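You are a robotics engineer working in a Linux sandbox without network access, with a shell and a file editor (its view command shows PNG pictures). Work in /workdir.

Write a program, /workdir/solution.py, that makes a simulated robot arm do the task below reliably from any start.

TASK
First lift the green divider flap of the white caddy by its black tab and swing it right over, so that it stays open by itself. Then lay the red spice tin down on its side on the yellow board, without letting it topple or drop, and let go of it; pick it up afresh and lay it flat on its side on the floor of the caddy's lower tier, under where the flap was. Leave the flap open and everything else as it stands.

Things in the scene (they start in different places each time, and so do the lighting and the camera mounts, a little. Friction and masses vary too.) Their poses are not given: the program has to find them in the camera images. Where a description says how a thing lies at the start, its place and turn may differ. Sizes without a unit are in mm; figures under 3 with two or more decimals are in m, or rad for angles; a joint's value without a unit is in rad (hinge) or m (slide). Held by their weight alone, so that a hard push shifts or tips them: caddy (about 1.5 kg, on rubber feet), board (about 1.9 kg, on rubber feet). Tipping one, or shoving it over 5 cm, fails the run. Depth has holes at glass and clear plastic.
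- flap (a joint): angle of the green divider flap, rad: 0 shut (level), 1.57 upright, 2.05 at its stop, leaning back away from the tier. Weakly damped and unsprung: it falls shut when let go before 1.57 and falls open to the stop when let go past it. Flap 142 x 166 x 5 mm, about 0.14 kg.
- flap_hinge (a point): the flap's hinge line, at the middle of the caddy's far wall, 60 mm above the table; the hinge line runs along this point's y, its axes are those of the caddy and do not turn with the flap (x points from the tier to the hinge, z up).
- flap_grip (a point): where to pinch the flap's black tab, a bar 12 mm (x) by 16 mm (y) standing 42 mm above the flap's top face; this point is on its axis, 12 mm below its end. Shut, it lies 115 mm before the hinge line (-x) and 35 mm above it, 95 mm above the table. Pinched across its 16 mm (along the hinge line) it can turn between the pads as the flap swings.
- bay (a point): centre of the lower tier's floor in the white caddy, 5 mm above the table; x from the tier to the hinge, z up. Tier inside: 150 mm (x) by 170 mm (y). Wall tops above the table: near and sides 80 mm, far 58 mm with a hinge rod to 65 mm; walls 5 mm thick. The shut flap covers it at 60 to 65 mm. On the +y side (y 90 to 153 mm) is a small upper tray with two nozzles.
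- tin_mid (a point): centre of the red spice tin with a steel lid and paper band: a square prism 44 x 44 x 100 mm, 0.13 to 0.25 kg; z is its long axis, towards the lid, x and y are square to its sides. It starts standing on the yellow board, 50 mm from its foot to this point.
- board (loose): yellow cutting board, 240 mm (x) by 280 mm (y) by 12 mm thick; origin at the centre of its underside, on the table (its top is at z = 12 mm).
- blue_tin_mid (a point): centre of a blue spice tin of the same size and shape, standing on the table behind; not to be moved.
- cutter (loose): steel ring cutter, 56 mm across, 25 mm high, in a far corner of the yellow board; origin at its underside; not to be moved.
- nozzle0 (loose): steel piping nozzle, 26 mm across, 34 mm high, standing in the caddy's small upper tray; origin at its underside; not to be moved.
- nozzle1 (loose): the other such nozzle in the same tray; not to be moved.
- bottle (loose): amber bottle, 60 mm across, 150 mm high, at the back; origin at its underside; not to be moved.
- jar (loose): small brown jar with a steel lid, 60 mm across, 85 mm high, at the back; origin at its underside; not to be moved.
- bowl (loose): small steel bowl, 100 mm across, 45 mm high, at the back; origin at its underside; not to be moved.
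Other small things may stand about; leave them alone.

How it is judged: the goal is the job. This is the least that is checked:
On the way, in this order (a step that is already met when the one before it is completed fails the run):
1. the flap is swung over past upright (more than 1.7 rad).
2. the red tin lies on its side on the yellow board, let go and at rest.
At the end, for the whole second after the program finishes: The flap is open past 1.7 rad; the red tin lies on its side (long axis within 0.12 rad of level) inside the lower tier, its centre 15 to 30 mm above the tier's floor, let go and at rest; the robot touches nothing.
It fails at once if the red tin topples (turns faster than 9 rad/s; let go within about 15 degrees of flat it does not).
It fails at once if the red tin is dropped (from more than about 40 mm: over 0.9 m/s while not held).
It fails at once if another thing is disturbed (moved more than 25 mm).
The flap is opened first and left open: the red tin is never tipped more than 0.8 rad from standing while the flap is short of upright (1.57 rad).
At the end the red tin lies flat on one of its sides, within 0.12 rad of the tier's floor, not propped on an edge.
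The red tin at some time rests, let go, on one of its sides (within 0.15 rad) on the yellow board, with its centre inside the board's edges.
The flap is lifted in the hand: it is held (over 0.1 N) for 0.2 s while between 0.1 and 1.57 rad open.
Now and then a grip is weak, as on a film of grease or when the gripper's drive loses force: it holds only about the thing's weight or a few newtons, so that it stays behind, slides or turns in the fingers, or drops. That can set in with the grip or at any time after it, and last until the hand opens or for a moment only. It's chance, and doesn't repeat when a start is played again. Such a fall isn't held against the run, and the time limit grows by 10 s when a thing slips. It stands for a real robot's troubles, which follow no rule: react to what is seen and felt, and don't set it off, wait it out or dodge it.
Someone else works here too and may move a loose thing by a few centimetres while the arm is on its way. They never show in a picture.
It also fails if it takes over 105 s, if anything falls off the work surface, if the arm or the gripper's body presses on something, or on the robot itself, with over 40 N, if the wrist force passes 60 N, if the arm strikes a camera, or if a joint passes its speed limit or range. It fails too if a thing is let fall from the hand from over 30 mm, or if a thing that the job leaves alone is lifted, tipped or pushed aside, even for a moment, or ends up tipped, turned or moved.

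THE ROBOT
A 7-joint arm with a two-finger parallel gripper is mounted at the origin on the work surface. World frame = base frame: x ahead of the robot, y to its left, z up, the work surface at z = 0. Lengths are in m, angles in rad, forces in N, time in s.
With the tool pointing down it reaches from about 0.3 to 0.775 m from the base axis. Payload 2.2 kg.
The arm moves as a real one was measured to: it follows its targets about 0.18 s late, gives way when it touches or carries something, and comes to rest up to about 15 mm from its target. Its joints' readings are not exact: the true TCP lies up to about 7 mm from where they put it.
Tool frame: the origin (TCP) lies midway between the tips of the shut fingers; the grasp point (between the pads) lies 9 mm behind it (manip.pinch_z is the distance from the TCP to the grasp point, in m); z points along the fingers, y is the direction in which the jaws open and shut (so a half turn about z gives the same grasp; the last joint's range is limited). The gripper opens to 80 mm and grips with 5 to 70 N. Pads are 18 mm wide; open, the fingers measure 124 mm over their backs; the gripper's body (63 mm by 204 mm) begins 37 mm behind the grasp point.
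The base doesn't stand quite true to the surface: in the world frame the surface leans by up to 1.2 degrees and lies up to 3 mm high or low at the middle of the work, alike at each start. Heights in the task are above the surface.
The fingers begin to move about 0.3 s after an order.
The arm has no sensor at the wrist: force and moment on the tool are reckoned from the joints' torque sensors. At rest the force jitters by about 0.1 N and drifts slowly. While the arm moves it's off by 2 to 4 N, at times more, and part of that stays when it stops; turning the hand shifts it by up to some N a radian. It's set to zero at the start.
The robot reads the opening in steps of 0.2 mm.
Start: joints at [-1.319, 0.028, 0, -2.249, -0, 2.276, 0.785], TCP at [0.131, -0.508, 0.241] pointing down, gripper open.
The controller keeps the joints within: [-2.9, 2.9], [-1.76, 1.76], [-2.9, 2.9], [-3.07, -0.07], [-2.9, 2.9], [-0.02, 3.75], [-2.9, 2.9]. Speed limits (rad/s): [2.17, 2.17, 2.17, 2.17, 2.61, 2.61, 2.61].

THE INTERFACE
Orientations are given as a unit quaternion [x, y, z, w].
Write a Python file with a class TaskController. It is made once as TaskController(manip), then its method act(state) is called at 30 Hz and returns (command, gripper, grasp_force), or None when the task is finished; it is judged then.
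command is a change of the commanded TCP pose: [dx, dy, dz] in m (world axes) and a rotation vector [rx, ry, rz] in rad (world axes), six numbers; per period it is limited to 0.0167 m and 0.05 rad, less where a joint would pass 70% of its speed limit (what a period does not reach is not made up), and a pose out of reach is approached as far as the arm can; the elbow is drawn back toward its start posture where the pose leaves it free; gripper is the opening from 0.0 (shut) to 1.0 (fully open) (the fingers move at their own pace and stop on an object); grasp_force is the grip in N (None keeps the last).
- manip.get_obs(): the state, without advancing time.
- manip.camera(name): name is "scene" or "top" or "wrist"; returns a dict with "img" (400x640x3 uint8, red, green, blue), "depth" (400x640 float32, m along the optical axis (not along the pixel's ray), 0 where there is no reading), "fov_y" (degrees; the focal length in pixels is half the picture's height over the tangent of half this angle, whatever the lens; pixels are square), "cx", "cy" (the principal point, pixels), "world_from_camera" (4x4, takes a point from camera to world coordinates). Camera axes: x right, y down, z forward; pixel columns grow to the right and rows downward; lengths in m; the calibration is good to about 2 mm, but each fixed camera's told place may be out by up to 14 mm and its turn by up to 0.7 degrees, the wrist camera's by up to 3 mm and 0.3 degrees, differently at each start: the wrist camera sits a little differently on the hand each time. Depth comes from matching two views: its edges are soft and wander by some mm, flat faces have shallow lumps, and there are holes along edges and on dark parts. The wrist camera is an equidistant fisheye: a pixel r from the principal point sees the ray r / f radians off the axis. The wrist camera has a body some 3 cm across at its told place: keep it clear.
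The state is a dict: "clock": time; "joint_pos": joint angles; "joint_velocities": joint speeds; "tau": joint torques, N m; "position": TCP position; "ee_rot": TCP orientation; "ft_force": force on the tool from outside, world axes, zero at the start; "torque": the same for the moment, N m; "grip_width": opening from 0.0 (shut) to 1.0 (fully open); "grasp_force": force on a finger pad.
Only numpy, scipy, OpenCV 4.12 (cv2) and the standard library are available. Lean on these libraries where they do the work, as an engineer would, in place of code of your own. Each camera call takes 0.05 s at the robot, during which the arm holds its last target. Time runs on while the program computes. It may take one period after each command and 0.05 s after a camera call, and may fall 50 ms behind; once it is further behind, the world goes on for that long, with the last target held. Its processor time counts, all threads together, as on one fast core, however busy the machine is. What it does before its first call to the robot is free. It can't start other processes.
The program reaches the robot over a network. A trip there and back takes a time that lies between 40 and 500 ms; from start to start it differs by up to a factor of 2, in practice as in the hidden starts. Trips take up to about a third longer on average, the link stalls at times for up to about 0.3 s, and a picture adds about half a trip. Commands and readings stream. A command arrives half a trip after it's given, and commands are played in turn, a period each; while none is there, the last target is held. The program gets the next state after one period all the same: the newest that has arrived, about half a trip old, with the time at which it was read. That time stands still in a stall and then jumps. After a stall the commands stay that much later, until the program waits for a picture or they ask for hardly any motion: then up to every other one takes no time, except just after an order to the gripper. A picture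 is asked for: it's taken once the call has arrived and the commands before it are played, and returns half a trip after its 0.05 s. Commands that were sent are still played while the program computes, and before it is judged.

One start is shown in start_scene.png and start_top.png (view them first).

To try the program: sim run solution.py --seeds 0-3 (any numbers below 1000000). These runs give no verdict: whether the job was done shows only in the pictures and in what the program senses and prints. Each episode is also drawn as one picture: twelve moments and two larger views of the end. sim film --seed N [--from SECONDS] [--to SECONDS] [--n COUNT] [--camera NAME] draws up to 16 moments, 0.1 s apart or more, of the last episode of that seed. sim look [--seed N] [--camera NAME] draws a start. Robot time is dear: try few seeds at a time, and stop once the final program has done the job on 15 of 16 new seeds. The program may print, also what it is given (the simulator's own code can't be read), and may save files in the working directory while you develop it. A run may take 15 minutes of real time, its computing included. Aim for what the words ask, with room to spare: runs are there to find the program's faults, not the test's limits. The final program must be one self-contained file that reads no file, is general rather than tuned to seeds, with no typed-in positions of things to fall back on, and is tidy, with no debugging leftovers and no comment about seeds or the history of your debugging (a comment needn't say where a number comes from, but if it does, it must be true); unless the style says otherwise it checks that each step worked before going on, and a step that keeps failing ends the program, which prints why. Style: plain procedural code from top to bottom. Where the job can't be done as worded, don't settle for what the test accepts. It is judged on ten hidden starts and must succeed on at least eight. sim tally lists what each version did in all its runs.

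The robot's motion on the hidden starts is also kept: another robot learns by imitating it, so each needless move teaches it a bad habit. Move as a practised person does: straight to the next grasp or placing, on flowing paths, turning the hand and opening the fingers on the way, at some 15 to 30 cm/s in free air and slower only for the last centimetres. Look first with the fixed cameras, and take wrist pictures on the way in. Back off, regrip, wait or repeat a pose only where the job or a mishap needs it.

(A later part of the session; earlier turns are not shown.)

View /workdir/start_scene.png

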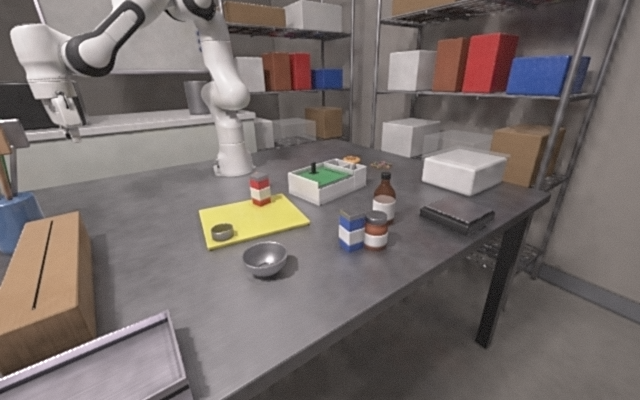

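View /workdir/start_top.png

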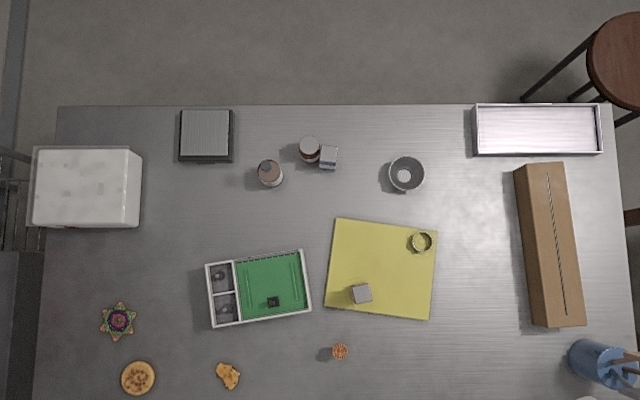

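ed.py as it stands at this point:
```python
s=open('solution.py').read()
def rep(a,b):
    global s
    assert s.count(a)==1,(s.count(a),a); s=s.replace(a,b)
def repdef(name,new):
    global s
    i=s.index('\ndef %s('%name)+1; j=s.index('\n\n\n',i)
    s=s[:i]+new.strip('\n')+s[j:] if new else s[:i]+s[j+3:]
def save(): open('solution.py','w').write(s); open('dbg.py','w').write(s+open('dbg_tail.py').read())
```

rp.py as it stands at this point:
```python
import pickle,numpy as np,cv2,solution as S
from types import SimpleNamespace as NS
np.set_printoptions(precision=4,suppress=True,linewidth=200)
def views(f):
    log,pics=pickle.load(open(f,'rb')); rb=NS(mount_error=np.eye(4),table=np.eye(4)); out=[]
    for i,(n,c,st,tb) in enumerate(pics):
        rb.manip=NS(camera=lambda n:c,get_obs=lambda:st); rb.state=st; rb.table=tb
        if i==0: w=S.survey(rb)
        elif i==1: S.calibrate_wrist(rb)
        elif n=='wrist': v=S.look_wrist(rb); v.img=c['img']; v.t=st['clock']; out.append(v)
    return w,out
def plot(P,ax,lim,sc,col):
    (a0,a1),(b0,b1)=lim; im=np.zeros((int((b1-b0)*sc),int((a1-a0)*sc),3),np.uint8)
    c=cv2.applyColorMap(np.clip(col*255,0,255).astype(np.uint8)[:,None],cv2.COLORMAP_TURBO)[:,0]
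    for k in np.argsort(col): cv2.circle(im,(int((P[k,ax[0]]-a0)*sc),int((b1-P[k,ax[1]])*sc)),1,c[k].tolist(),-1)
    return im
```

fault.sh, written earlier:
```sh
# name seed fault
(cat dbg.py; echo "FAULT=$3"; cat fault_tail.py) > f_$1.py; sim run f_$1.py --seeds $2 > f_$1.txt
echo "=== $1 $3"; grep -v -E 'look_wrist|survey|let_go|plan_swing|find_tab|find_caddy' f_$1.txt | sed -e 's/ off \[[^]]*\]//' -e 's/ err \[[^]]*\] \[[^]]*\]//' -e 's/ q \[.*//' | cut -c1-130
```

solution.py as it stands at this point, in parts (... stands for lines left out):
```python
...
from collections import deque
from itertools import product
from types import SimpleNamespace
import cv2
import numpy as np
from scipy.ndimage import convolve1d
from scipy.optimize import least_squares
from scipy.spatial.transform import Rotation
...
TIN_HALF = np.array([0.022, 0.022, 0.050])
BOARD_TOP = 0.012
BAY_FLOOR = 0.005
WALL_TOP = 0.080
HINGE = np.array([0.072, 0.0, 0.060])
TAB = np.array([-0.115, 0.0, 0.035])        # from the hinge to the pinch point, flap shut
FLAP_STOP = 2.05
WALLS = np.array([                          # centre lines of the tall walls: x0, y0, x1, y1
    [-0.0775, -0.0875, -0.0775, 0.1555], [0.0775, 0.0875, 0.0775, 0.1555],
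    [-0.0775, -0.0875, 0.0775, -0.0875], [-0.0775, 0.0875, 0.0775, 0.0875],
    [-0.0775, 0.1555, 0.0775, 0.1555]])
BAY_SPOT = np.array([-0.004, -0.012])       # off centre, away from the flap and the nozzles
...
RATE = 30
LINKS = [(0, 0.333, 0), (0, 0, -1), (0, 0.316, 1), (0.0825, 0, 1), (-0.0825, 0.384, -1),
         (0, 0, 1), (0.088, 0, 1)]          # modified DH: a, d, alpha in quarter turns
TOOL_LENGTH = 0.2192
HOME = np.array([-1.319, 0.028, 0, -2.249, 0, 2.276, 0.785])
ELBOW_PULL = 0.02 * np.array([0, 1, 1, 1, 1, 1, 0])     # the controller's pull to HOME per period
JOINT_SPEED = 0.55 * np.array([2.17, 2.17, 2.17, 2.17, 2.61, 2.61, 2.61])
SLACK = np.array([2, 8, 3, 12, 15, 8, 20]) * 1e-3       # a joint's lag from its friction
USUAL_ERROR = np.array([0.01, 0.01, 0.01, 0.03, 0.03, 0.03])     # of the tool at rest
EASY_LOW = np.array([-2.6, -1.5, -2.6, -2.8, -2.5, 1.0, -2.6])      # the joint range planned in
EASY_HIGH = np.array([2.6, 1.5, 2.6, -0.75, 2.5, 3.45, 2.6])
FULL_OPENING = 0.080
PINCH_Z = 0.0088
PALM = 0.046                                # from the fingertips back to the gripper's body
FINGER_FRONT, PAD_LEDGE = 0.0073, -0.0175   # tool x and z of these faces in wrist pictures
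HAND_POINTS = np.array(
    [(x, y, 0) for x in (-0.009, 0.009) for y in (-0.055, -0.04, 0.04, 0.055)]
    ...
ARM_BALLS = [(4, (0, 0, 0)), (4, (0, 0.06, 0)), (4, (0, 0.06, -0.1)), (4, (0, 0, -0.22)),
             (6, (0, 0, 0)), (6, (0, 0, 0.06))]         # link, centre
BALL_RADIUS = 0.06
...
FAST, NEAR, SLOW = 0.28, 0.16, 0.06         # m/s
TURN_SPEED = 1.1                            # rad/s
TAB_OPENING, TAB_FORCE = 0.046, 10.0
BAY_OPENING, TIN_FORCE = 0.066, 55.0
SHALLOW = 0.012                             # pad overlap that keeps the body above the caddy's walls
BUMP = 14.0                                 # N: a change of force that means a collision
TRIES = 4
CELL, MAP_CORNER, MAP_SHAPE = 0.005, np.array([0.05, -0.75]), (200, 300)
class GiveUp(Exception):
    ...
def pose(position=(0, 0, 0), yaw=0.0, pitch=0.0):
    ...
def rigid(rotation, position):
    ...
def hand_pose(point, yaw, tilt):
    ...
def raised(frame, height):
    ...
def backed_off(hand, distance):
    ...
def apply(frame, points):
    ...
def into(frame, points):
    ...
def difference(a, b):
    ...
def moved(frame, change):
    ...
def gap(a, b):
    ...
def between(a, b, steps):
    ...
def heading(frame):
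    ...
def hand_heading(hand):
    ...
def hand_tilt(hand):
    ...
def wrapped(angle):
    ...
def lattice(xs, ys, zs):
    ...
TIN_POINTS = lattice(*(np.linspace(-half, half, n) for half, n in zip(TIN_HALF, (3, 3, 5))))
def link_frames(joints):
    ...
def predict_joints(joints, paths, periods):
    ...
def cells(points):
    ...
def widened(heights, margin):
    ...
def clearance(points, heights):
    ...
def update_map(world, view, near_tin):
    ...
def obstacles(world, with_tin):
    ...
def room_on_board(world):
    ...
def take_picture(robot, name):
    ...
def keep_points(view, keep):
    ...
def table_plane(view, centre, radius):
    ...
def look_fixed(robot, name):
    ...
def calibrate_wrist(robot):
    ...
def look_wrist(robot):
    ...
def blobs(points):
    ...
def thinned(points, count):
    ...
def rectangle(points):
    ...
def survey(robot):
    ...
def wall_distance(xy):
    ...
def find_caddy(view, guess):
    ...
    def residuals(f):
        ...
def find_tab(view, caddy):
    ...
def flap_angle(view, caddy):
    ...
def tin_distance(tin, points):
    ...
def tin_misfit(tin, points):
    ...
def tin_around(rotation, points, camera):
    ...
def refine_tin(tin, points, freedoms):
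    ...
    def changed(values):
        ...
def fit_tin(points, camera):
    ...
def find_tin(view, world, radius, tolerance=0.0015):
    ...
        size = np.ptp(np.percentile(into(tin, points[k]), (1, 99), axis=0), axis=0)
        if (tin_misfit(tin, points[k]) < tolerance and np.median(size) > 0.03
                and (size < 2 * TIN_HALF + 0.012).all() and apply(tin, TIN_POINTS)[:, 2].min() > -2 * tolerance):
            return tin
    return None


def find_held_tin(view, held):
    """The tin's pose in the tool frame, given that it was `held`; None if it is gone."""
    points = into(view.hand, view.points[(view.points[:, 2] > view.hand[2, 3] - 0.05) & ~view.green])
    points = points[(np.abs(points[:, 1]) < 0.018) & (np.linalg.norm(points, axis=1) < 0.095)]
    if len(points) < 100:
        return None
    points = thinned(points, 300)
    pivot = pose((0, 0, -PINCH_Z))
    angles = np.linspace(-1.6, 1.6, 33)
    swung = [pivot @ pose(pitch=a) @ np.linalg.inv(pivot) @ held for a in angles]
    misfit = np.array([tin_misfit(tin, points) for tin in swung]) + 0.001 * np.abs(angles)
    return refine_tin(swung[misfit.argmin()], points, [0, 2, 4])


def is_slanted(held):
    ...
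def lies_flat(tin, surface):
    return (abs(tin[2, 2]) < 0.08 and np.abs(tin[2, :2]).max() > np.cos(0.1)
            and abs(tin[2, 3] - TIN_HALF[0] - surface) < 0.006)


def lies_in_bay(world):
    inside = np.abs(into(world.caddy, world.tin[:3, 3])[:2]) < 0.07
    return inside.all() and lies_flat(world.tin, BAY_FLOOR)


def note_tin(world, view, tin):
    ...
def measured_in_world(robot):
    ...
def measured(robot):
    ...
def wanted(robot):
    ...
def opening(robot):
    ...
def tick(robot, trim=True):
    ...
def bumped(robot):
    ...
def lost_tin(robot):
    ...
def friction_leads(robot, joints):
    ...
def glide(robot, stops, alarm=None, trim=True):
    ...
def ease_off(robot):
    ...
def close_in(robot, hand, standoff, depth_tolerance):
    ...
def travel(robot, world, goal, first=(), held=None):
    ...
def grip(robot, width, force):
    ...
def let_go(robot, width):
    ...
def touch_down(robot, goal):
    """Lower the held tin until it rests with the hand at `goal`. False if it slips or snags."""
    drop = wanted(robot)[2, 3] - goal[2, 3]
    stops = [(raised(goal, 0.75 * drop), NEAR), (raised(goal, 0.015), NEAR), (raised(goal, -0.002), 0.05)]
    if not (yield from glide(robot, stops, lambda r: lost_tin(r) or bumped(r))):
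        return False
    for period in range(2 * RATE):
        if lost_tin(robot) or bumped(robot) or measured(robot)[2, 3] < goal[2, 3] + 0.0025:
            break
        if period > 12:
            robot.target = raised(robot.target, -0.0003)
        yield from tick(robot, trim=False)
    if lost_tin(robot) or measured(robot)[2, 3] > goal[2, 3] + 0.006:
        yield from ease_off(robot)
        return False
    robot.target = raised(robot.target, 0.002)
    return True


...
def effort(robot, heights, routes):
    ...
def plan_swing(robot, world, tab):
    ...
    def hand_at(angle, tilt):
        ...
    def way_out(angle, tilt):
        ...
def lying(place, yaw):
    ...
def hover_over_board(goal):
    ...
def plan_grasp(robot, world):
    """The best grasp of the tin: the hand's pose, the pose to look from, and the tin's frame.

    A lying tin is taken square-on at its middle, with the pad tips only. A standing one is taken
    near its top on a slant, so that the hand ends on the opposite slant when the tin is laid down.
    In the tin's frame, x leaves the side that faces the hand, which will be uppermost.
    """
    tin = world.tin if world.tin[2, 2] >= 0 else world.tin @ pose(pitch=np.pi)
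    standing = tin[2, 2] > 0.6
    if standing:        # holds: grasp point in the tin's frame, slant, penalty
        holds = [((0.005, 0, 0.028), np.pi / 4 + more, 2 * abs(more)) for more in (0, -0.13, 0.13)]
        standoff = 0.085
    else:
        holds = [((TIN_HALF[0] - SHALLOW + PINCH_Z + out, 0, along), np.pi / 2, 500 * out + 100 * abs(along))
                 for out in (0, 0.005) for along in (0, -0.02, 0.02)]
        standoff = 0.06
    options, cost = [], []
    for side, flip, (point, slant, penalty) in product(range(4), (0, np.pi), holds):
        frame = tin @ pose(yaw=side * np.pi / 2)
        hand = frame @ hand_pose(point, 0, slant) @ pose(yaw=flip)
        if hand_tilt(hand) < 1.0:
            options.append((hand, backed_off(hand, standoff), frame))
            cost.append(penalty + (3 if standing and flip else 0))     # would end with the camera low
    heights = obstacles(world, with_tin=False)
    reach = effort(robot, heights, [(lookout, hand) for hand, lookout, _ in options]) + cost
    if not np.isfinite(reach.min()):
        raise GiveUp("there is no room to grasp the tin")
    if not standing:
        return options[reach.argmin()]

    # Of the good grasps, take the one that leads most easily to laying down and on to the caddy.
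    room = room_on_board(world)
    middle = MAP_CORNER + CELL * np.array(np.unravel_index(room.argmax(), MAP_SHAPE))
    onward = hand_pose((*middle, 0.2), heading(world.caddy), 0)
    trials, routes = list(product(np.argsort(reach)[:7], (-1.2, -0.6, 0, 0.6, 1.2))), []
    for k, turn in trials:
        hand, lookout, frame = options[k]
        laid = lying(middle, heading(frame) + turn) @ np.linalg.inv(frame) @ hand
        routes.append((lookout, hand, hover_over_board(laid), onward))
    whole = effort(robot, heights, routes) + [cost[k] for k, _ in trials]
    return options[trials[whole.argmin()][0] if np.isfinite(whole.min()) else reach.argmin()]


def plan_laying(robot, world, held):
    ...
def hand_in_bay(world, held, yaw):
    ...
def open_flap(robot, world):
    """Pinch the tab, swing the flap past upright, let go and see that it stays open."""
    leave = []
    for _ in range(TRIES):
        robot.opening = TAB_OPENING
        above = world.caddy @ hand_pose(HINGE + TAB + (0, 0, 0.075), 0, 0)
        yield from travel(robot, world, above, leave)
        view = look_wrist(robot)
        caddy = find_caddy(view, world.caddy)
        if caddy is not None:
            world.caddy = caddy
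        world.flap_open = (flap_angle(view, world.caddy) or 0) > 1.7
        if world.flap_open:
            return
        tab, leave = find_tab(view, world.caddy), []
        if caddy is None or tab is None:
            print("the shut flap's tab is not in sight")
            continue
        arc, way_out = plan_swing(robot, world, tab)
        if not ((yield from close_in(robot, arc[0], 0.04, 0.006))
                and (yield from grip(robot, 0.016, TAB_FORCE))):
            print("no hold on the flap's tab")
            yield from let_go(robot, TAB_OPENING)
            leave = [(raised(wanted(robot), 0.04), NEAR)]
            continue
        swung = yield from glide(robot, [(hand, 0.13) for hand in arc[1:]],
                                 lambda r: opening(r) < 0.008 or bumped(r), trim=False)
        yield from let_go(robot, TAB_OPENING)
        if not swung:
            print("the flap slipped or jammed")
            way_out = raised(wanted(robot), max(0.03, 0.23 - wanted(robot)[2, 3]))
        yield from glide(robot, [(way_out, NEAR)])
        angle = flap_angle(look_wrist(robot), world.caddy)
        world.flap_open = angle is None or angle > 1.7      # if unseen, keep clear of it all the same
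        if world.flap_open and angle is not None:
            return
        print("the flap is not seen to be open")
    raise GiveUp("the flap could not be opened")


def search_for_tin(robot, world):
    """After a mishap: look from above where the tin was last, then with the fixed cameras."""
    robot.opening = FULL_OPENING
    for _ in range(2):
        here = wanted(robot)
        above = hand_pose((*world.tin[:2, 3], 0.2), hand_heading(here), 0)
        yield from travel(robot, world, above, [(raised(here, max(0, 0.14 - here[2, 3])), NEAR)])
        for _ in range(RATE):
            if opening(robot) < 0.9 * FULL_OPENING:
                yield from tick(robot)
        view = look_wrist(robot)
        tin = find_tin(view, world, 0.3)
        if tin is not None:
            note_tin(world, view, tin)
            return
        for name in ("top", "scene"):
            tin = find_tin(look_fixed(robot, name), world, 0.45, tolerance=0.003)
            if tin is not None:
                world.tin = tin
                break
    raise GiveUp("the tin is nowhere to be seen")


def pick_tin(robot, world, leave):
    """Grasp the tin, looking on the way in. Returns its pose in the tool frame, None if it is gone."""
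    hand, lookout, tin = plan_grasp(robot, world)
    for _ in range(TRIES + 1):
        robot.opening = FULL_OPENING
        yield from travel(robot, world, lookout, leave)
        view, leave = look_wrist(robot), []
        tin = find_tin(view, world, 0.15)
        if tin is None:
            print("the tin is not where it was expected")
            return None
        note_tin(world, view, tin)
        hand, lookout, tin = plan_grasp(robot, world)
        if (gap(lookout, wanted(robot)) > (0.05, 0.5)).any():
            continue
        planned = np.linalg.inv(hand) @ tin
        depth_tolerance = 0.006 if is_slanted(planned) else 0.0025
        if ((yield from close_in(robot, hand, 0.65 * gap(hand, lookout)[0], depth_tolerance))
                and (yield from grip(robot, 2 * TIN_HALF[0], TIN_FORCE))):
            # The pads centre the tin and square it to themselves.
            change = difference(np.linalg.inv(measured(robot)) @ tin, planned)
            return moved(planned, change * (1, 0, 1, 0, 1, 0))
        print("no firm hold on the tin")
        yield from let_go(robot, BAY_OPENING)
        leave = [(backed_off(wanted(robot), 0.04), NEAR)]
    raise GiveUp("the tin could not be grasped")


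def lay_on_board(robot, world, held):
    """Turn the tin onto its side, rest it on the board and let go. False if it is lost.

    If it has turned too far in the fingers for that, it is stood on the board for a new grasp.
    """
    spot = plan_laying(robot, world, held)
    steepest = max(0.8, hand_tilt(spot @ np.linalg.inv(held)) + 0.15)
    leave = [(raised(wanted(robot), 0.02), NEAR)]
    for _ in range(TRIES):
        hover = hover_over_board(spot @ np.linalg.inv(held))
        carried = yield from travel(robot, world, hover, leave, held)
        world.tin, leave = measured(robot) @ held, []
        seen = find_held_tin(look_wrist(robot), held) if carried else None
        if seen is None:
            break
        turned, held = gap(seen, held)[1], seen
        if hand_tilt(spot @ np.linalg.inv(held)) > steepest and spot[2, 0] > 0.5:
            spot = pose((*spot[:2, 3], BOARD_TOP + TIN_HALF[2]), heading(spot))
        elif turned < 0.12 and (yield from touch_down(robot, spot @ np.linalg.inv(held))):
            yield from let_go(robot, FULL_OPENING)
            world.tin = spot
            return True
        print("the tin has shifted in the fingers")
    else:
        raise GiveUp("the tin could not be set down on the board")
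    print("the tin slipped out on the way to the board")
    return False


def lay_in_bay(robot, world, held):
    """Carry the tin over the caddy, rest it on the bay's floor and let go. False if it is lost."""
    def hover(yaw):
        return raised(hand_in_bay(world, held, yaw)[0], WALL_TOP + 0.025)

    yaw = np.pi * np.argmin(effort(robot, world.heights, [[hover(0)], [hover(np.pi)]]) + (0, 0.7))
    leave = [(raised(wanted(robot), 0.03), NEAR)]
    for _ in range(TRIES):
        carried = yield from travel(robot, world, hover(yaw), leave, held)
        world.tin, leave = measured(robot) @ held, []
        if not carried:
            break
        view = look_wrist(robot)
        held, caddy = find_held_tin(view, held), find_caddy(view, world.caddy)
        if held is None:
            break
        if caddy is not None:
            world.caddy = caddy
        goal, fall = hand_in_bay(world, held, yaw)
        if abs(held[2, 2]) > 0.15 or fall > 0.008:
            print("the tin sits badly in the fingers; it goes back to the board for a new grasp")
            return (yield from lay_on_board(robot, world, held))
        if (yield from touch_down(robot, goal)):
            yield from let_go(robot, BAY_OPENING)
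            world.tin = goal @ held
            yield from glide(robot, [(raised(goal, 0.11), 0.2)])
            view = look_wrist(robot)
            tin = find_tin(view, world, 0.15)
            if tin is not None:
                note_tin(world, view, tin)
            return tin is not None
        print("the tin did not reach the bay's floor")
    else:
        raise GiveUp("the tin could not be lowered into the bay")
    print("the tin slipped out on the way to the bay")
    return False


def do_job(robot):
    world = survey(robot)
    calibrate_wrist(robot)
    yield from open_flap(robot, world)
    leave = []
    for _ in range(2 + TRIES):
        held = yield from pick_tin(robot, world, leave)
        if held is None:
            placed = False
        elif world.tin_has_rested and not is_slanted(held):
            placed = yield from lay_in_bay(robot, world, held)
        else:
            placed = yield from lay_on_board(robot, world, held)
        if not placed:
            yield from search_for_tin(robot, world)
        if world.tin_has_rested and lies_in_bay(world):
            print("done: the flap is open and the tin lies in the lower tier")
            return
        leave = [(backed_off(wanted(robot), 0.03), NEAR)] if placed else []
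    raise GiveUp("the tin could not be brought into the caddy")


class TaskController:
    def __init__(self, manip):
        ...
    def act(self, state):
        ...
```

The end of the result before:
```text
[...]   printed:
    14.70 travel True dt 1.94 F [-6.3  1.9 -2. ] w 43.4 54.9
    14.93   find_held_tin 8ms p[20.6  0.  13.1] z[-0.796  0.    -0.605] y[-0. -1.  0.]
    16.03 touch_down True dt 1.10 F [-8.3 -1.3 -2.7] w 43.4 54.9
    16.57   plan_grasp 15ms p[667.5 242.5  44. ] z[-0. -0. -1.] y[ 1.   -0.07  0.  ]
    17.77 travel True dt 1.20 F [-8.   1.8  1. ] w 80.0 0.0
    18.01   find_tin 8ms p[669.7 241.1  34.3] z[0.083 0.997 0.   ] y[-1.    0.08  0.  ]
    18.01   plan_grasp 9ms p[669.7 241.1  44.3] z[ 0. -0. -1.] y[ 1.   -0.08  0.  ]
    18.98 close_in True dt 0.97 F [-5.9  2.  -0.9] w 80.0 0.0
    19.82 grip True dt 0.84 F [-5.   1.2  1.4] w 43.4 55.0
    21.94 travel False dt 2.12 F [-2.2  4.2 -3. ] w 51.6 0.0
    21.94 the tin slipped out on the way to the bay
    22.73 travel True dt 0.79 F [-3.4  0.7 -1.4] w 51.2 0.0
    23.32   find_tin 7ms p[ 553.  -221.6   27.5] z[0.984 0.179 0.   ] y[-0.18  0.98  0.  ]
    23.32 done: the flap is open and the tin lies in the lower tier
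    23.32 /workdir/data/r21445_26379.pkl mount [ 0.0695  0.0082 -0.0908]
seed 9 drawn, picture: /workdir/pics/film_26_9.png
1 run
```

```bash
cd /workdir; python3 - <<'E'
from ed import *
repdef('find_held_tin','''
def seen_through(tin, camera, points):
    """How many of the points could not be seen from `camera` if the tin were there."""
    start = into(tin, camera)
    rays = into(tin, points) - start
    crossings = (np.multiply.outer((-1, 1), TIN_HALF - 0.004)[:, None] - start) / (rays + 1e-12)
    enter, leave = crossings.min(0).max(1), crossings.max(0).min(1)
    return np.sum((enter < leave) & (leave < 1))


def find_held_tin(view, held):
    """The tin's pose in the tool frame, where it may have swung or slid from `held`; None if gone."""
    points = into(view.hand, view.points[::13])
    near = ((np.abs(points[:, 1]) < 0.018) & (np.linalg.norm(points, axis=1) < 0.095)
            & (view.points[::13, 2] > view.hand[2, 3] - 0.05) & ~view.green[::13])
    if near.sum() < 20:
        return None
    camera, down = into(view.hand, view.camera[:3, 3]), -view.hand[2, :3]
    on_tin, beyond = thinned(points[near], 200), points[~near][::3]

    def misfit(tin):
        return (tin_misfit(tin, on_tin) + 0.015 * seen_through(tin, camera, beyond) / near.sum()
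                + 0.0003 * gap(tin, held)[1])

    best = refine_tin(held, on_tin, [0, 2, 4])
    if misfit(best) < 0.0007:
        return best
    pivot = pose((0, 0, -PINCH_Z))
    guesses = [pose(slide * down) @ pivot @ pose(pitch=swing) @ np.linalg.inv(pivot) @ held
               for swing in np.linspace(-1.8, 1.8, 19) for slide in (0, 0.008, 0.016)]
    fits = [refine_tin(guess, on_tin, [0, 2, 4]) for guess in sorted(guesses, key=misfit)[:3]]
    best = min([best, *fits], key=misfit)
    return best if misfit(best) < 0.004 else None
''')
rep("find_held_tin(look_wrist(robot), held) if carried else None\n        if seen is None:","find_held_tin(look_wrist(robot), held) if carried else None\n        if seen is None or lost_tin(robot):")
rep("        if held is None:\n            break","        if held is None or lost_tin(robot):\n            break")
save()
E
cat > t11.py <<'E'
from rp import *
import glob,time
np.set_printoptions(precision=2)
for f in sorted(glob.glob('data/r*')):
    log,pics=pickle.load(open(f,'rb')); w,V=views(f); st={p[2]['clock']:p[2] for p in pics}
    for v in V:
        if not 40<st[v.t]['grip_width']*80<45.5 and not(f.endswith('26382.pkl') and 16<v.t<19): continue
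        tilt=S.hand_tilt(v.hand)
        H=[np.linalg.inv(S.hand_pose((.005,0,.028),0,.785)@S.pose(yaw=y)) for y in (0,np.pi)] if tilt>.3 or (f.endswith('26382.pkl') and v.t<19) else [np.linalg.inv(S.hand_pose((.0188,0,0),0,np.pi/2))]
        h=H[1] if (f.endswith('26389.pkl') or f.endswith('20355.pkl') or (f.endswith('26382.pkl') and v.t>20)) and len(H)>1 else H[0]
        t=time.time(); r=S.find_held_tin(v,h); t=time.time()-t
        print(f[6:],'%.1f %.2f %dms'%(v.t,tilt,t*1e3),None if r is None else (S.difference(r,h)[[0,2,4]]*[1e3,1e3,1],(v.hand@r)[2,2].round(2)))
# bump statistic while closing in / touching down
for f in sorted(glob.glob('data/r210*')):
    log,_=pickle.load(open(f,'rb')); F=np.array([l[0]['ft_force'] for l in log]); d=np.array([F[i-2:i].mean(0)-np.median(F[i-24:i],0) for i in range(24,len(F))])
    print(f,np.linalg.norm(d,axis=1).max().round(1),d[:,2].max().round(1))
E
OMP_NUM_THREADS=1 python3 t11.py
```

```text
20554_3187.pkl 17.6 0.85 9ms (array([-1.86,  1.33, -0.13]), np.float64(0.07))
20554_3187.pkl 28.3 0.05 5ms (array([-1.36,  0.19, -0.  ]), np.float64(0.04))
20554_3188.pkl 18.1 0.74 5ms (array([-0.45,  0.45, -0.  ]), np.float64(0.05))
20554_3188.pkl 26.0 0.01 7ms (array([-3.73,  2.54, -0.  ]), np.float64(-0.01))
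20763_5383.pkl 15.2 0.75 8ms (array([ 1.09, -1.09, -0.  ]), np.float64(0.04))
20763_5383.pkl 23.1 0.01 3ms (array([-1.87,  4.2 , -0.01]), np.float64(0.0))
20766_5384.pkl 17.4 0.76 2ms (array([ 0.04, -0.04,  0.  ]), np.float64(0.03))
20766_5384.pkl 25.3 0.02 3ms (array([-0.19,  4.23,  0.  ]), np.float64(0.01))
20767_5381.pkl 16.4 0.74 5ms (array([ 0.15, -0.15, -0.  ]), np.float64(0.05))
20767_5381.pkl 26.6 0.02 4ms (array([-2.63,  0.68, -0.  ]), np.float64(0.02))
20771_5380.pkl 17.6 0.75 9ms (array([ 0.7 , -1.33, -0.  ]), np.float64(0.03))
20771_5380.pkl 25.4 0.01 6ms (array([-0.48,  1.13, -0.  ]), np.float64(0.01))
21003_10243.pkl 16.4 0.72 9ms (array([ 1.14, -1.16,  0.01]), np.float64(0.06))
21003_10243.pkl 24.8 0.02 7ms (array([-0.3 ,  1.58,  0.  ]), np.float64(0.0))
21003_10244.pkl 15.9 0.72 4ms (array([-0.34,  0.34, -0.  ]), np.float64(0.07))
21003_10244.pkl 23.5 0.02 6ms (array([0.19, 1.04, 0.  ]), np.float64(0.02))
21010_10247.pkl 15.0 0.58 11ms (array([ 2.82, -2.92,  0.13]), np.float64(0.08))
21010_10247.pkl 22.6 0.02 8ms (array([-1.18,  0.88,  0.  ]), np.float64(0.02))
21014_10245.pkl 16.2 0.86 10ms (array([-1.33,  2.45, -0.16]), np.float64(0.09))
21014_10245.pkl 23.8 0.03 7ms (array([-2.06,  3.51,  0.  ]), np.float64(0.03))
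21059_12766.pkl 16.6 0.71 4ms (array([ 0.65, -2.54,  0.01]), np.float64(0.06))
21059_12766.pkl 24.3 0.01 3ms (array([0.81, 1.83, 0.  ]), np.float64(0.01))
21061_12915.pkl 15.9 0.61 6ms (array([6.37, 1.33, 0.14]), np.float64(0.04))
21061_12915.pkl 24.0 0.02 3ms (array([-1.08,  2.8 ,  0.  ]), np.float64(-0.02))
21062_12366.pkl 17.5 0.72 3ms (array([ 0.54, -0.54,  0.  ]), np.float64(0.06))
21062_12366.pkl 26.0 0.00 3ms (array([ 0.23,  1.43, -0.  ]), np.float64(-0.0))
21206_20355.pkl 35.6 0.70 5ms (array([ 0.92, -2.05, -0.13]), np.float64(-0.04))
21206_20355.pkl 44.0 0.07 2ms (array([ 0.27, -0.11, -0.01]), np.float64(0.08))
21253_21556.pkl 16.3 0.71 4ms (array([ 0.82, -0.81, -0.01]), np.float64(0.08))
21253_21556.pkl 24.4 0.02 4ms (array([1.08, 1.4 , 0.  ]), np.float64(-0.01))
21297_22544.pkl 22.8 0.02 4ms (array([-1.83,  2.71,  0.  ]), np.float64(0.02))
21338_24069.pkl 16.0 0.73 2ms (array([-0.1,  0.1,  0. ]), np.float64(0.06))
21445_26379.pkl 14.9 0.59 4ms (array([ 2.33, -2.98,  0.14]), np.float64(0.06))
21449_26388.pkl 16.1 0.73 2ms (array([ 0.07, -0.07, -0.  ]), np.float64(0.06))
21449_26388.pkl 29.4 0.02 5ms (array([-19.27,   2.34,  -0.  ]), np.float64(-0.01))
21455_26389.pkl 27.1 0.77 3ms (array([ 1.8 , -0.06,  0.  ]), np.float64(0.02))
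21455_26389.pkl 34.2 0.01 3ms (array([-0.18,  0.92, -0.01]), np.float64(0.02))
21457_26382.pkl 16.2 0.71 36ms (array([-58.59,  22.26,  -1.53]), np.float64(1.0))
21457_26382.pkl 18.2 0.75 32ms (array([-45.91,  -7.05,  -1.46]), np.float64(1.0))
21457_26382.pkl 18.9 0.72 31ms (array([-45.71,  -6.91,  -1.46]), np.float64(1.0))
21457_26382.pkl 25.8 0.73 4ms (array([ 3.68, -4.44,  0.  ]), np.float64(0.06))
21457_26382.pkl 33.3 0.01 4ms (array([-0.04,  1.56, -0.  ]), np.float64(0.01))
data/r21003_10243.pkl 4.9 4.5
data/r21003_10244.pkl 7.2 6.7
data/r21010_10247.pkl 12.6 11.9
data/r21014_10245.pkl 7.6 5.9
data/r21041_12363.pkl 5.8 3.6
data/r21059_12766.pkl 7.2 7.0
data/r21061_12915.pkl 6.3 4.6
data/r21062_12366.pkl 12.8 7.4
```

```bash
cd /workdir; python3 - <<'E'
from ed import *
repdef('lay_on_board','''
def lay_on_board(robot, world, grasped, held):
    """Turn the tin onto its side, rest it on the board and let go. False if it is lost.

    If it has turned too far in the fingers since it was `grasped`, it is stood up for a new grasp.
    """
    def hand_for(tin):
        return tin @ np.linalg.inv(held)

    flat = plan_laying(robot, world, grasped)
    upright = pose((*flat[:2, 3], BOARD_TOP + TIN_HALF[2]), heading(flat))
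    steepest = max(0.8, hand_tilt(flat @ np.linalg.inv(grasped)) + 0.15)
    leave = [(raised(wanted(robot), 0.02), NEAR)]
    for _ in range(TRIES):
        spot = flat
        if hand_tilt(hand_for(flat)) > steepest:
            spot = min(upright, upright @ pose(pitch=np.pi), key=lambda tin: hand_tilt(hand_for(tin)))
        carried = yield from travel(robot, world, hover_over_board(hand_for(spot)), leave, held)
        world.tin, leave = measured(robot) @ held, []
        seen = find_held_tin(look_wrist(robot), held) if carried else None
        if seen is None or lost_tin(robot):
            print("the tin slipped out on the way to the board")
            return False
        turned, held = gap(seen, held)[1], seen
        if turned < 0.12 and (yield from touch_down(robot, hand_for(spot))):
            yield from let_go(robot, FULL_OPENING)
            world.tin = spot
            return True
        print("the tin has shifted in the fingers")
    raise GiveUp("the tin could not be set down on the board")
''')
repdef('lay_in_bay','''
def lay_in_bay(robot, world, grasped):
    """Carry the tin over the caddy, rest it on the bay's floor and let go. False if it is lost."""
    def hover(yaw):
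        return raised(hand_in_bay(world, held, yaw)[0], WALL_TOP + 0.025)

    held, leave = grasped, [(raised(wanted(robot), 0.03), NEAR)]
    yaw = np.pi * np.argmin(effort(robot, world.heights, [[hover(0)], [hover(np.pi)]]) + (0, 0.7))
    for _ in range(TRIES):
        carried = yield from travel(robot, world, hover(yaw), leave, held)
        world.tin, leave = measured(robot) @ held, []
        view = look_wrist(robot) if carried else None
        held = find_held_tin(view, held) if carried else None
        if held is None or lost_tin(robot):
            print("the tin slipped out on the way to the bay")
            return False
        caddy = find_caddy(view, world.caddy)
        if caddy is not None:
            world.caddy = caddy
        goal, fall = hand_in_bay(world, held, yaw)
        if abs(held[2, 2]) > 0.15 or fall > 0.008:
            print("the tin sits badly in the fingers; it goes back to the board for a new grasp")
            return (yield from lay_on_board(robot, world, grasped, held))
        if (yield from touch_down(robot, goal)):
            yield from let_go(robot, BAY_OPENING)
            world.tin = goal @ held
            yield from glide(robot, [(raised(goal, 0.11), 0.2)])
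            return look_for_tin(robot, world, 0.15)
        print("the tin did not reach the bay's floor")
    raise GiveUp("the tin could not be lowered into the bay")
''')
repdef('note_tin','''
def look_for_tin(robot, world, radius):
    """Record where a new wrist picture shows the tin, and what is around it. False if unseen."""
    view = look_wrist(robot)
    tin = find_tin(view, world, radius)
    if tin is None:
        return False
    world.tin = tin
    world.tin_has_rested |= lies_flat(tin, BOARD_TOP) and not lies_in_bay(world)
    update_map(world, view, tin_distance(tin, view.points) < 0.015)
    return True
''')
rep("""        view = look_wrist(robot)
        tin = find_tin(view, world, 0.3)
        if tin is not None:
            note_tin(world, view, tin)
            return
""","""        if look_for_tin(robot, world, 0.3):
            return
""")
rep("""        view, leave = look_wrist(robot), []
        tin = find_tin(view, world, 0.15)
        if tin is None:
            print("the tin is not where it was expected")
            return None
        note_tin(world, view, tin)
""","""        leave = []
        if not look_for_tin(robot, world, 0.15):
            print("the tin is not where it was expected")
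            return None
""")
rep("lay_on_board(robot, world, held)\n        if not","lay_on_board(robot, world, held, held)\n        if not")
rep("0.75 * drop","0.85 * drop")
rep("hand_tilt(hand) < 1.0","hand_tilt(hand) < 1.05")
rep("""    inside = np.abs(into(world.caddy, world.tin[:3, 3])[:2]) < 0.07
    return inside.all() and lies_flat(world.tin, BAY_FLOOR)""","""    inside = np.abs(into(world.caddy, world.tin[:3, 3])[:2]) < 0.07
    return bool(inside.all()) and lies_flat(world.tin, BAY_FLOOR)""")
rep("abs(tin[2, 3] - TIN_HALF[0] - surface) < 0.006","abs(tin[2, 3] - TIN_HALF[0] - surface) < 0.004")
save()
E
python3 - <<'E'
import pickle,numpy as np
for f in ('data/r21010_10247.pkl','data/r21062_12366.pkl'):
    log,_=pickle.load(open('/workdir/'+f,'rb')); F=np.array([l[0]['ft_force'] for l in log])
    print([(round(log[i][0]['clock'],2),(F[i-2:i].mean(0)-np.median(F[i-24:i],0)).round().tolist()) for i in range(24,len(F)) if np.linalg.norm(F[i-2:i].mean(0)-np.median(F[i-24:i],0))>10])
E
(bash fault.sh b 6 "(2,0.0,'weak')" >b.txt & bash fault.sh g 12 "(3,0.3,'weak')" > g.txt & bash fault.sh h 11 "(2,-0.1,'drop')" > h.txt; wait); for x in b g h; do awk '/^ +[0-9]/ && $1<13 {next} {print}' $x.txt; done
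```

```text
[(23.93, [-5.0, 0.0, 12.0]), (23.96, [-4.0, 0.0, 12.0])]
[(6.32, [-8.0, -7.0, 7.0])]
=== b (2,0.0,'weak')
seed 6: ran (45.64 s, 0.48 s of it while the program computed)
  peaks (forces smoothed over 0.04 s; joint_speed as a share of its limit): {'wrist_N': 6.58, 'joint_speed': 0.55}
  printed:
    13.92 grip True dt 1.00 F [-7.4 -7.8  0.7] w 43.4 54.9
    13.92   plan_laying 58ms p[532.5 -57.5  34. ] z[-0.066 -0.998  0.   ] y[-1.    0.07  0.  ]
    15.92 travel True dt 2.00 F [-7.2 -6.8 -1. ] w 43.9 0.0
    16.29   find_held_tin 52ms p[-42.6   0.3  36.6] z[ 0.675 -0.    -0.738] y[ 0. -1.  0.]
    16.29 the tin has shifted in the fingers
    16.92 travel True dt 0.62 F [-6.7 -6.7 -3.4] w 43.9 0.0
    17.27   find_held_tin 32ms p[-49.9   0.2 -37. ] z[ 0.743 -0.     0.67 ] y[-0. -1.  0.]
    17.27 the tin has shifted in the fingers
    19.10 travel True dt 1.83 F [-5.  -7.4  3.1] w 43.9 0.0
    19.35   find_held_tin 55ms p[-33.1   0.5  61.9] z[ 0.689 -0.    -0.725] y[ 0. -1.  0.]
    19.35 the tin has shifted in the fingers
    21.27 travel True dt 1.92 F [-5.3 -6.5  0.3] w 43.9 0.0
    21.68   find_held_tin 0ms None
    21.68 the tin slipped out on the way to the board
    22.77 travel True dt 1.10 F [-6.5 -7.1  0.7] w 80.0 0.0
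    23.02   find_tin 11ms p[525.6 -93.4  62.1] z[0. 0. 1.] y[-0.89  0.46  0.  ]
    23.02   plan_grasp 56ms p[525.  -94.5  83.9] z[-0.325 -0.628 -0.707] y[ 0.89 -0.46  0.  ]
    24.27 travel True dt 1.25 F [-6.1 -8.1  1.9] w 80.0 0.0
    24.51   find_tin 12ms p[529.1 -91.3  62.1] z[0. 0. 1.] y[-0.89  0.45  0.  ]
    24.51   plan_grasp 51ms p[528.6 -92.4  83.9] z[-0.318 -0.632 -0.707] y[ 0.89 -0.45  0.  ]
    25.57 close_in True dt 1.06 F [-5.8 -4.5  3.1] w 80.0 0.0
    26.43 grip True dt 0.87 F [-7.4 -7.1  2.4] w 43.4 55.0
    26.43   plan_laying 50ms p[472.5 -42.5  34. ] z[ 0.659 -0.752  0.   ] y[-0.75 -0.66  0.  ]
    28.63 travel True dt 2.20 F [-4.  -9.  -4.5] w 43.4 55.0
    28.95   find_held_tin 3ms p[13.6  0.  10. ] z[-0.712 -0.    -0.702] y[-0. -1.  0.]
    30.05 touch_down True dt 1.10 F [-3.5 -5.9 -3.5] w 43.4 55.0
    30.58   plan_grasp 15ms p[472.5 -42.5  44. ] z[-0. -0. -1.] y[0.75 0.66 0.  ]
    31.92 travel True dt 1.33 F [-4.8 -9.1 -0.7] w 80.0 0.0
    32.23   find_tin 15ms p[478.4 -40.3  34.2] z[-0.664  0.747  0.   ] y[-0.75 -0.66  0.  ]
    32.23   plan_grasp 16ms p[478.4 -40.3  44.2] z[ 0.  0. -1.] y[0.75 0.66 0.  ]
    33.27 close_in True dt 1.04 F [-3.6 -9.2  0.8] w 80.0 0.0
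    34.13 grip True dt 0.87 F [-1.7 -9.4  3.8] w 43.2 55.0
    34.80 travel False dt 0.67 F [ -5.  -11.4  -2.4] w 37.6 0.0
    34.80 the tin slipped out on the way to the bay
    35.66 travel True dt 0.86 F [-1.5 -8.3  1. ] w 38.3 0.0
    36.24   find_tin 12ms p[480.  -39.9  34.3] z[-0.666  0.746  0.   ] y[-0.75 -0.67  0.  ]
    36.24   plan_grasp 11ms p[480.  -39.9  44.3] z[ 0.  0. -1.] y[0.75 0.67 0.  ]
    36.91 travel True dt 0.67 F [-4.  -9.1  1.2] w 80.0 0.0
    37.17   find_tin 11ms p[477.9 -38.5  34.3] z[-0.683  0.73   0.   ] y[-0.73 -0.68  0.  ]
    37.17   plan_grasp 7ms p[477.9 -38.5  44.3] z[ 0.  0. -1.] y[0.73 0.68 0.  ]
    38.20 close_in True dt 1.03 F [-3.6 -9.7 -2.7] w 80.0 0.0
    39.08 grip True dt 0.88 F [-4.7 -7.4  2.1] w 43.2 55.0
    40.74 travel True dt 1.67 F [-0.9 -8.3 -1.1] w 43.2 55.0
    41.08   find_held_tin 7ms p[ 3.8  0.  11.6] z[ 1.    0.   -0.01] y[-0.  1.  0.]
    42.31 touch_down True dt 1.23 F [ 0.3 -8.1 -1.9] w 43.2 55.0
    44.18   find_tin 15ms p[463.5 246.4  27.4] z[ 1.    -0.031  0.   ] y[0.03 1.   0.  ]
    44.18 done: the flap is open and the tin lies in the lower tier
    44.18 /workdir/data/r21621_30885.pkl mount [ 0.0693  0.0084 -0.0897]
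seed 6 drawn, picture: /workdir/pics/film_30_6.png
1 run
=== g (3,0.3,'weak')
seed 12: ran (29.31 s, 0.05 s of it while the program computed)
  peaks (forces smoothed over 0.04 s; joint_speed as a share of its limit): {'wrist_N': 7.28, 'joint_speed': 0.53}
  printed:
    13.88 grip True dt 0.90 F [ 1.1  0.7 -0.3] w 43.4 55.0
    13.88   plan_laying 34ms p[442.5 182.5  34. ] z[ 0.835 -0.55   0.   ] y[-0.55 -0.84  0.  ]
    16.07 travel True dt 2.19 F [-0.2  1.8 -1.2] w 43.4 54.8
    16.38   find_held_tin 3ms p[17.7  0.  13.3] z[-0.715  0.    -0.7  ] y[-0. -1.  0.]
    17.52 touch_down True dt 1.13 F [-0.6  2.1 -1.9] w 43.4 54.8
    18.07   plan_grasp 11ms p[442.5 182.5  44. ] z[-0.  0. -1.] y[0.55 0.84 0.  ]
    19.41 travel True dt 1.33 F [1.7 2.6 0. ] w 80.0 0.0
    19.68   find_tin 7ms p[446.5 185.   34.2] z[-0.822  0.57   0.   ] y[-0.57 -0.82  0.  ]
    19.68   plan_grasp 7ms p[446.5 185.   44.2] z[ 0.  0. -1.] y[0.57 0.82 0.  ]
    20.73 close_in True dt 1.05 F [ 0.9  2.9 -1.3] w 80.0 0.0
    21.59 grip True dt 0.86 F [0.4 1.7 0.2] w 43.4 54.7
    24.60 travel True dt 3.01 F [-2.2 -1.5 -0.4] w 44.1 4.7
    24.86   find_held_tin 4ms p[ 1.8 -0.  11.7] z[1.    0.    0.001] y[-0.  1. -0.]
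    26.16 touch_down True dt 1.30 F [ 0.9 -1.5  0.4] w 44.1 4.7
    27.89   find_tin 11ms p[ 487.4 -274.5   27.3] z[-0.981  0.194  0.   ] y[-0.19 -0.98  0.  ]
    27.89 done: the flap is open and the tin lies in the lower tier
    27.89 /workdir/data/r21584_30890.pkl mount [ 0.0682  0.0093 -0.0897]
seed 12 drawn, picture: /workdir/pics/film_31_12.png
1 run
=== h (2,-0.1,'drop')
seed 11: ran (35.78 s, 0.12 s of it while the program computed)
  peaks (forces smoothed over 0.04 s; joint_speed as a share of its limit): {'wrist_N': 7.82, 'joint_speed': 0.56}
  printed:
    14.12 close_in True dt 1.12 F [ 6.3  2.9 -0.8] w 80.0 0.0
    15.09 grip True dt 0.97 F [ 4.8  4.3 -0.1] w 43.4 55.0
    15.09   plan_laying 42ms p[ 367.5 -267.5   34. ] z[-0.62  -0.785  0.   ] y[-0.78  0.62  0.  ]
    15.70 travel False dt 0.61 F [ 5.   3.5 -2.4] w 52.6 0.0
    15.70 the tin slipped out on the way to the board
    16.66 travel True dt 0.96 F [6.1 1.8 1.1] w 71.8 0.0
    17.01   find_tin 8ms p[ 335.7 -327.1   62.5] z[0. 0. 1.] y[-0.6  0.8  0. ]
    17.01   plan_grasp 35ms p[ 334.7 -327.9   84.2] z[-0.567 -0.422 -0.707] y[ 0.6 -0.8  0. ]
    18.07 travel True dt 1.07 F [4.7 3.4 0.3] w 80.0 0.0
    18.39   find_tin 10ms p[ 340.  -328.6   62.3] z[0. 0. 1.] y[-0.6  0.8  0. ]
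    18.39   plan_grasp 69ms p[ 339.1 -329.3   84.1] z[-0.564 -0.427 -0.707] y[ 0.6 -0.8  0. ]
    19.52 close_in True dt 1.13 F [ 5.6  1.9 -1.1] w 80.0 0.0
    20.43 grip True dt 0.90 F [ 5.3  3.2 -5.4] w 43.4 55.1
    20.43   plan_laying 32ms p[ 352.5 -222.5   34. ] z[-0.62  -0.785  0.   ] y[-0.78  0.62  0.  ]
    22.52 travel True dt 2.10 F [-0.2 -1.1 -1.4] w 43.4 55.0
    22.84   find_held_tin 3ms p[15.1 -0.  10.8] z[-0.709  0.    -0.706] y[-0. -1. -0.]
    24.07 touch_down True dt 1.23 F [-0.3 -0.8 -0.8] w 43.4 55.0
    24.67   plan_grasp 14ms p[ 352.5 -222.5   44. ] z[ 0. -0. -1.] y[ 0.78 -0.62  0.  ]
    26.24 travel True dt 1.58 F [ 0.3  0.3 -0.3] w 80.0 0.0
    26.56   find_tin 11ms p[ 359.5 -225.7   34.4] z[0.626 0.78  0.   ] y[-0.78  0.63  0.  ]
    26.56   plan_grasp 7ms p[ 359.5 -225.7   44.4] z[ 0. -0. -1.] y[ 0.78 -0.63  0.  ]
    27.62 close_in True dt 1.07 F [ 1.9 -0.8  1.2] w 80.0 0.0
    28.52 grip True dt 0.90 F [1.  3.8 1.3] w 43.4 55.1
    30.96 travel True dt 2.43 F [0.8 3.4 2. ] w 43.4 54.9
    31.27   find_held_tin 7ms p[ 1.5 -0.  10.7] z[ 1.     0.    -0.002] y[-0.  1.  0.]
    32.58 touch_down True dt 1.32 F [-2.6  3.   1.1] w 43.4 54.9
    34.39   find_tin 11ms p[487.7 274.9  27.6] z[-0.974  0.228  0.   ] y[-0.23 -0.97  0.  ]
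    34.39 done: the flap is open and the tin lies in the lower tier
    34.39 /workdir/data/r21602_30892.pkl mount [ 0.0718  0.0087 -0.0913]
seed 11 drawn, picture: /workdir/pics/film_32_11.png
1 run
```

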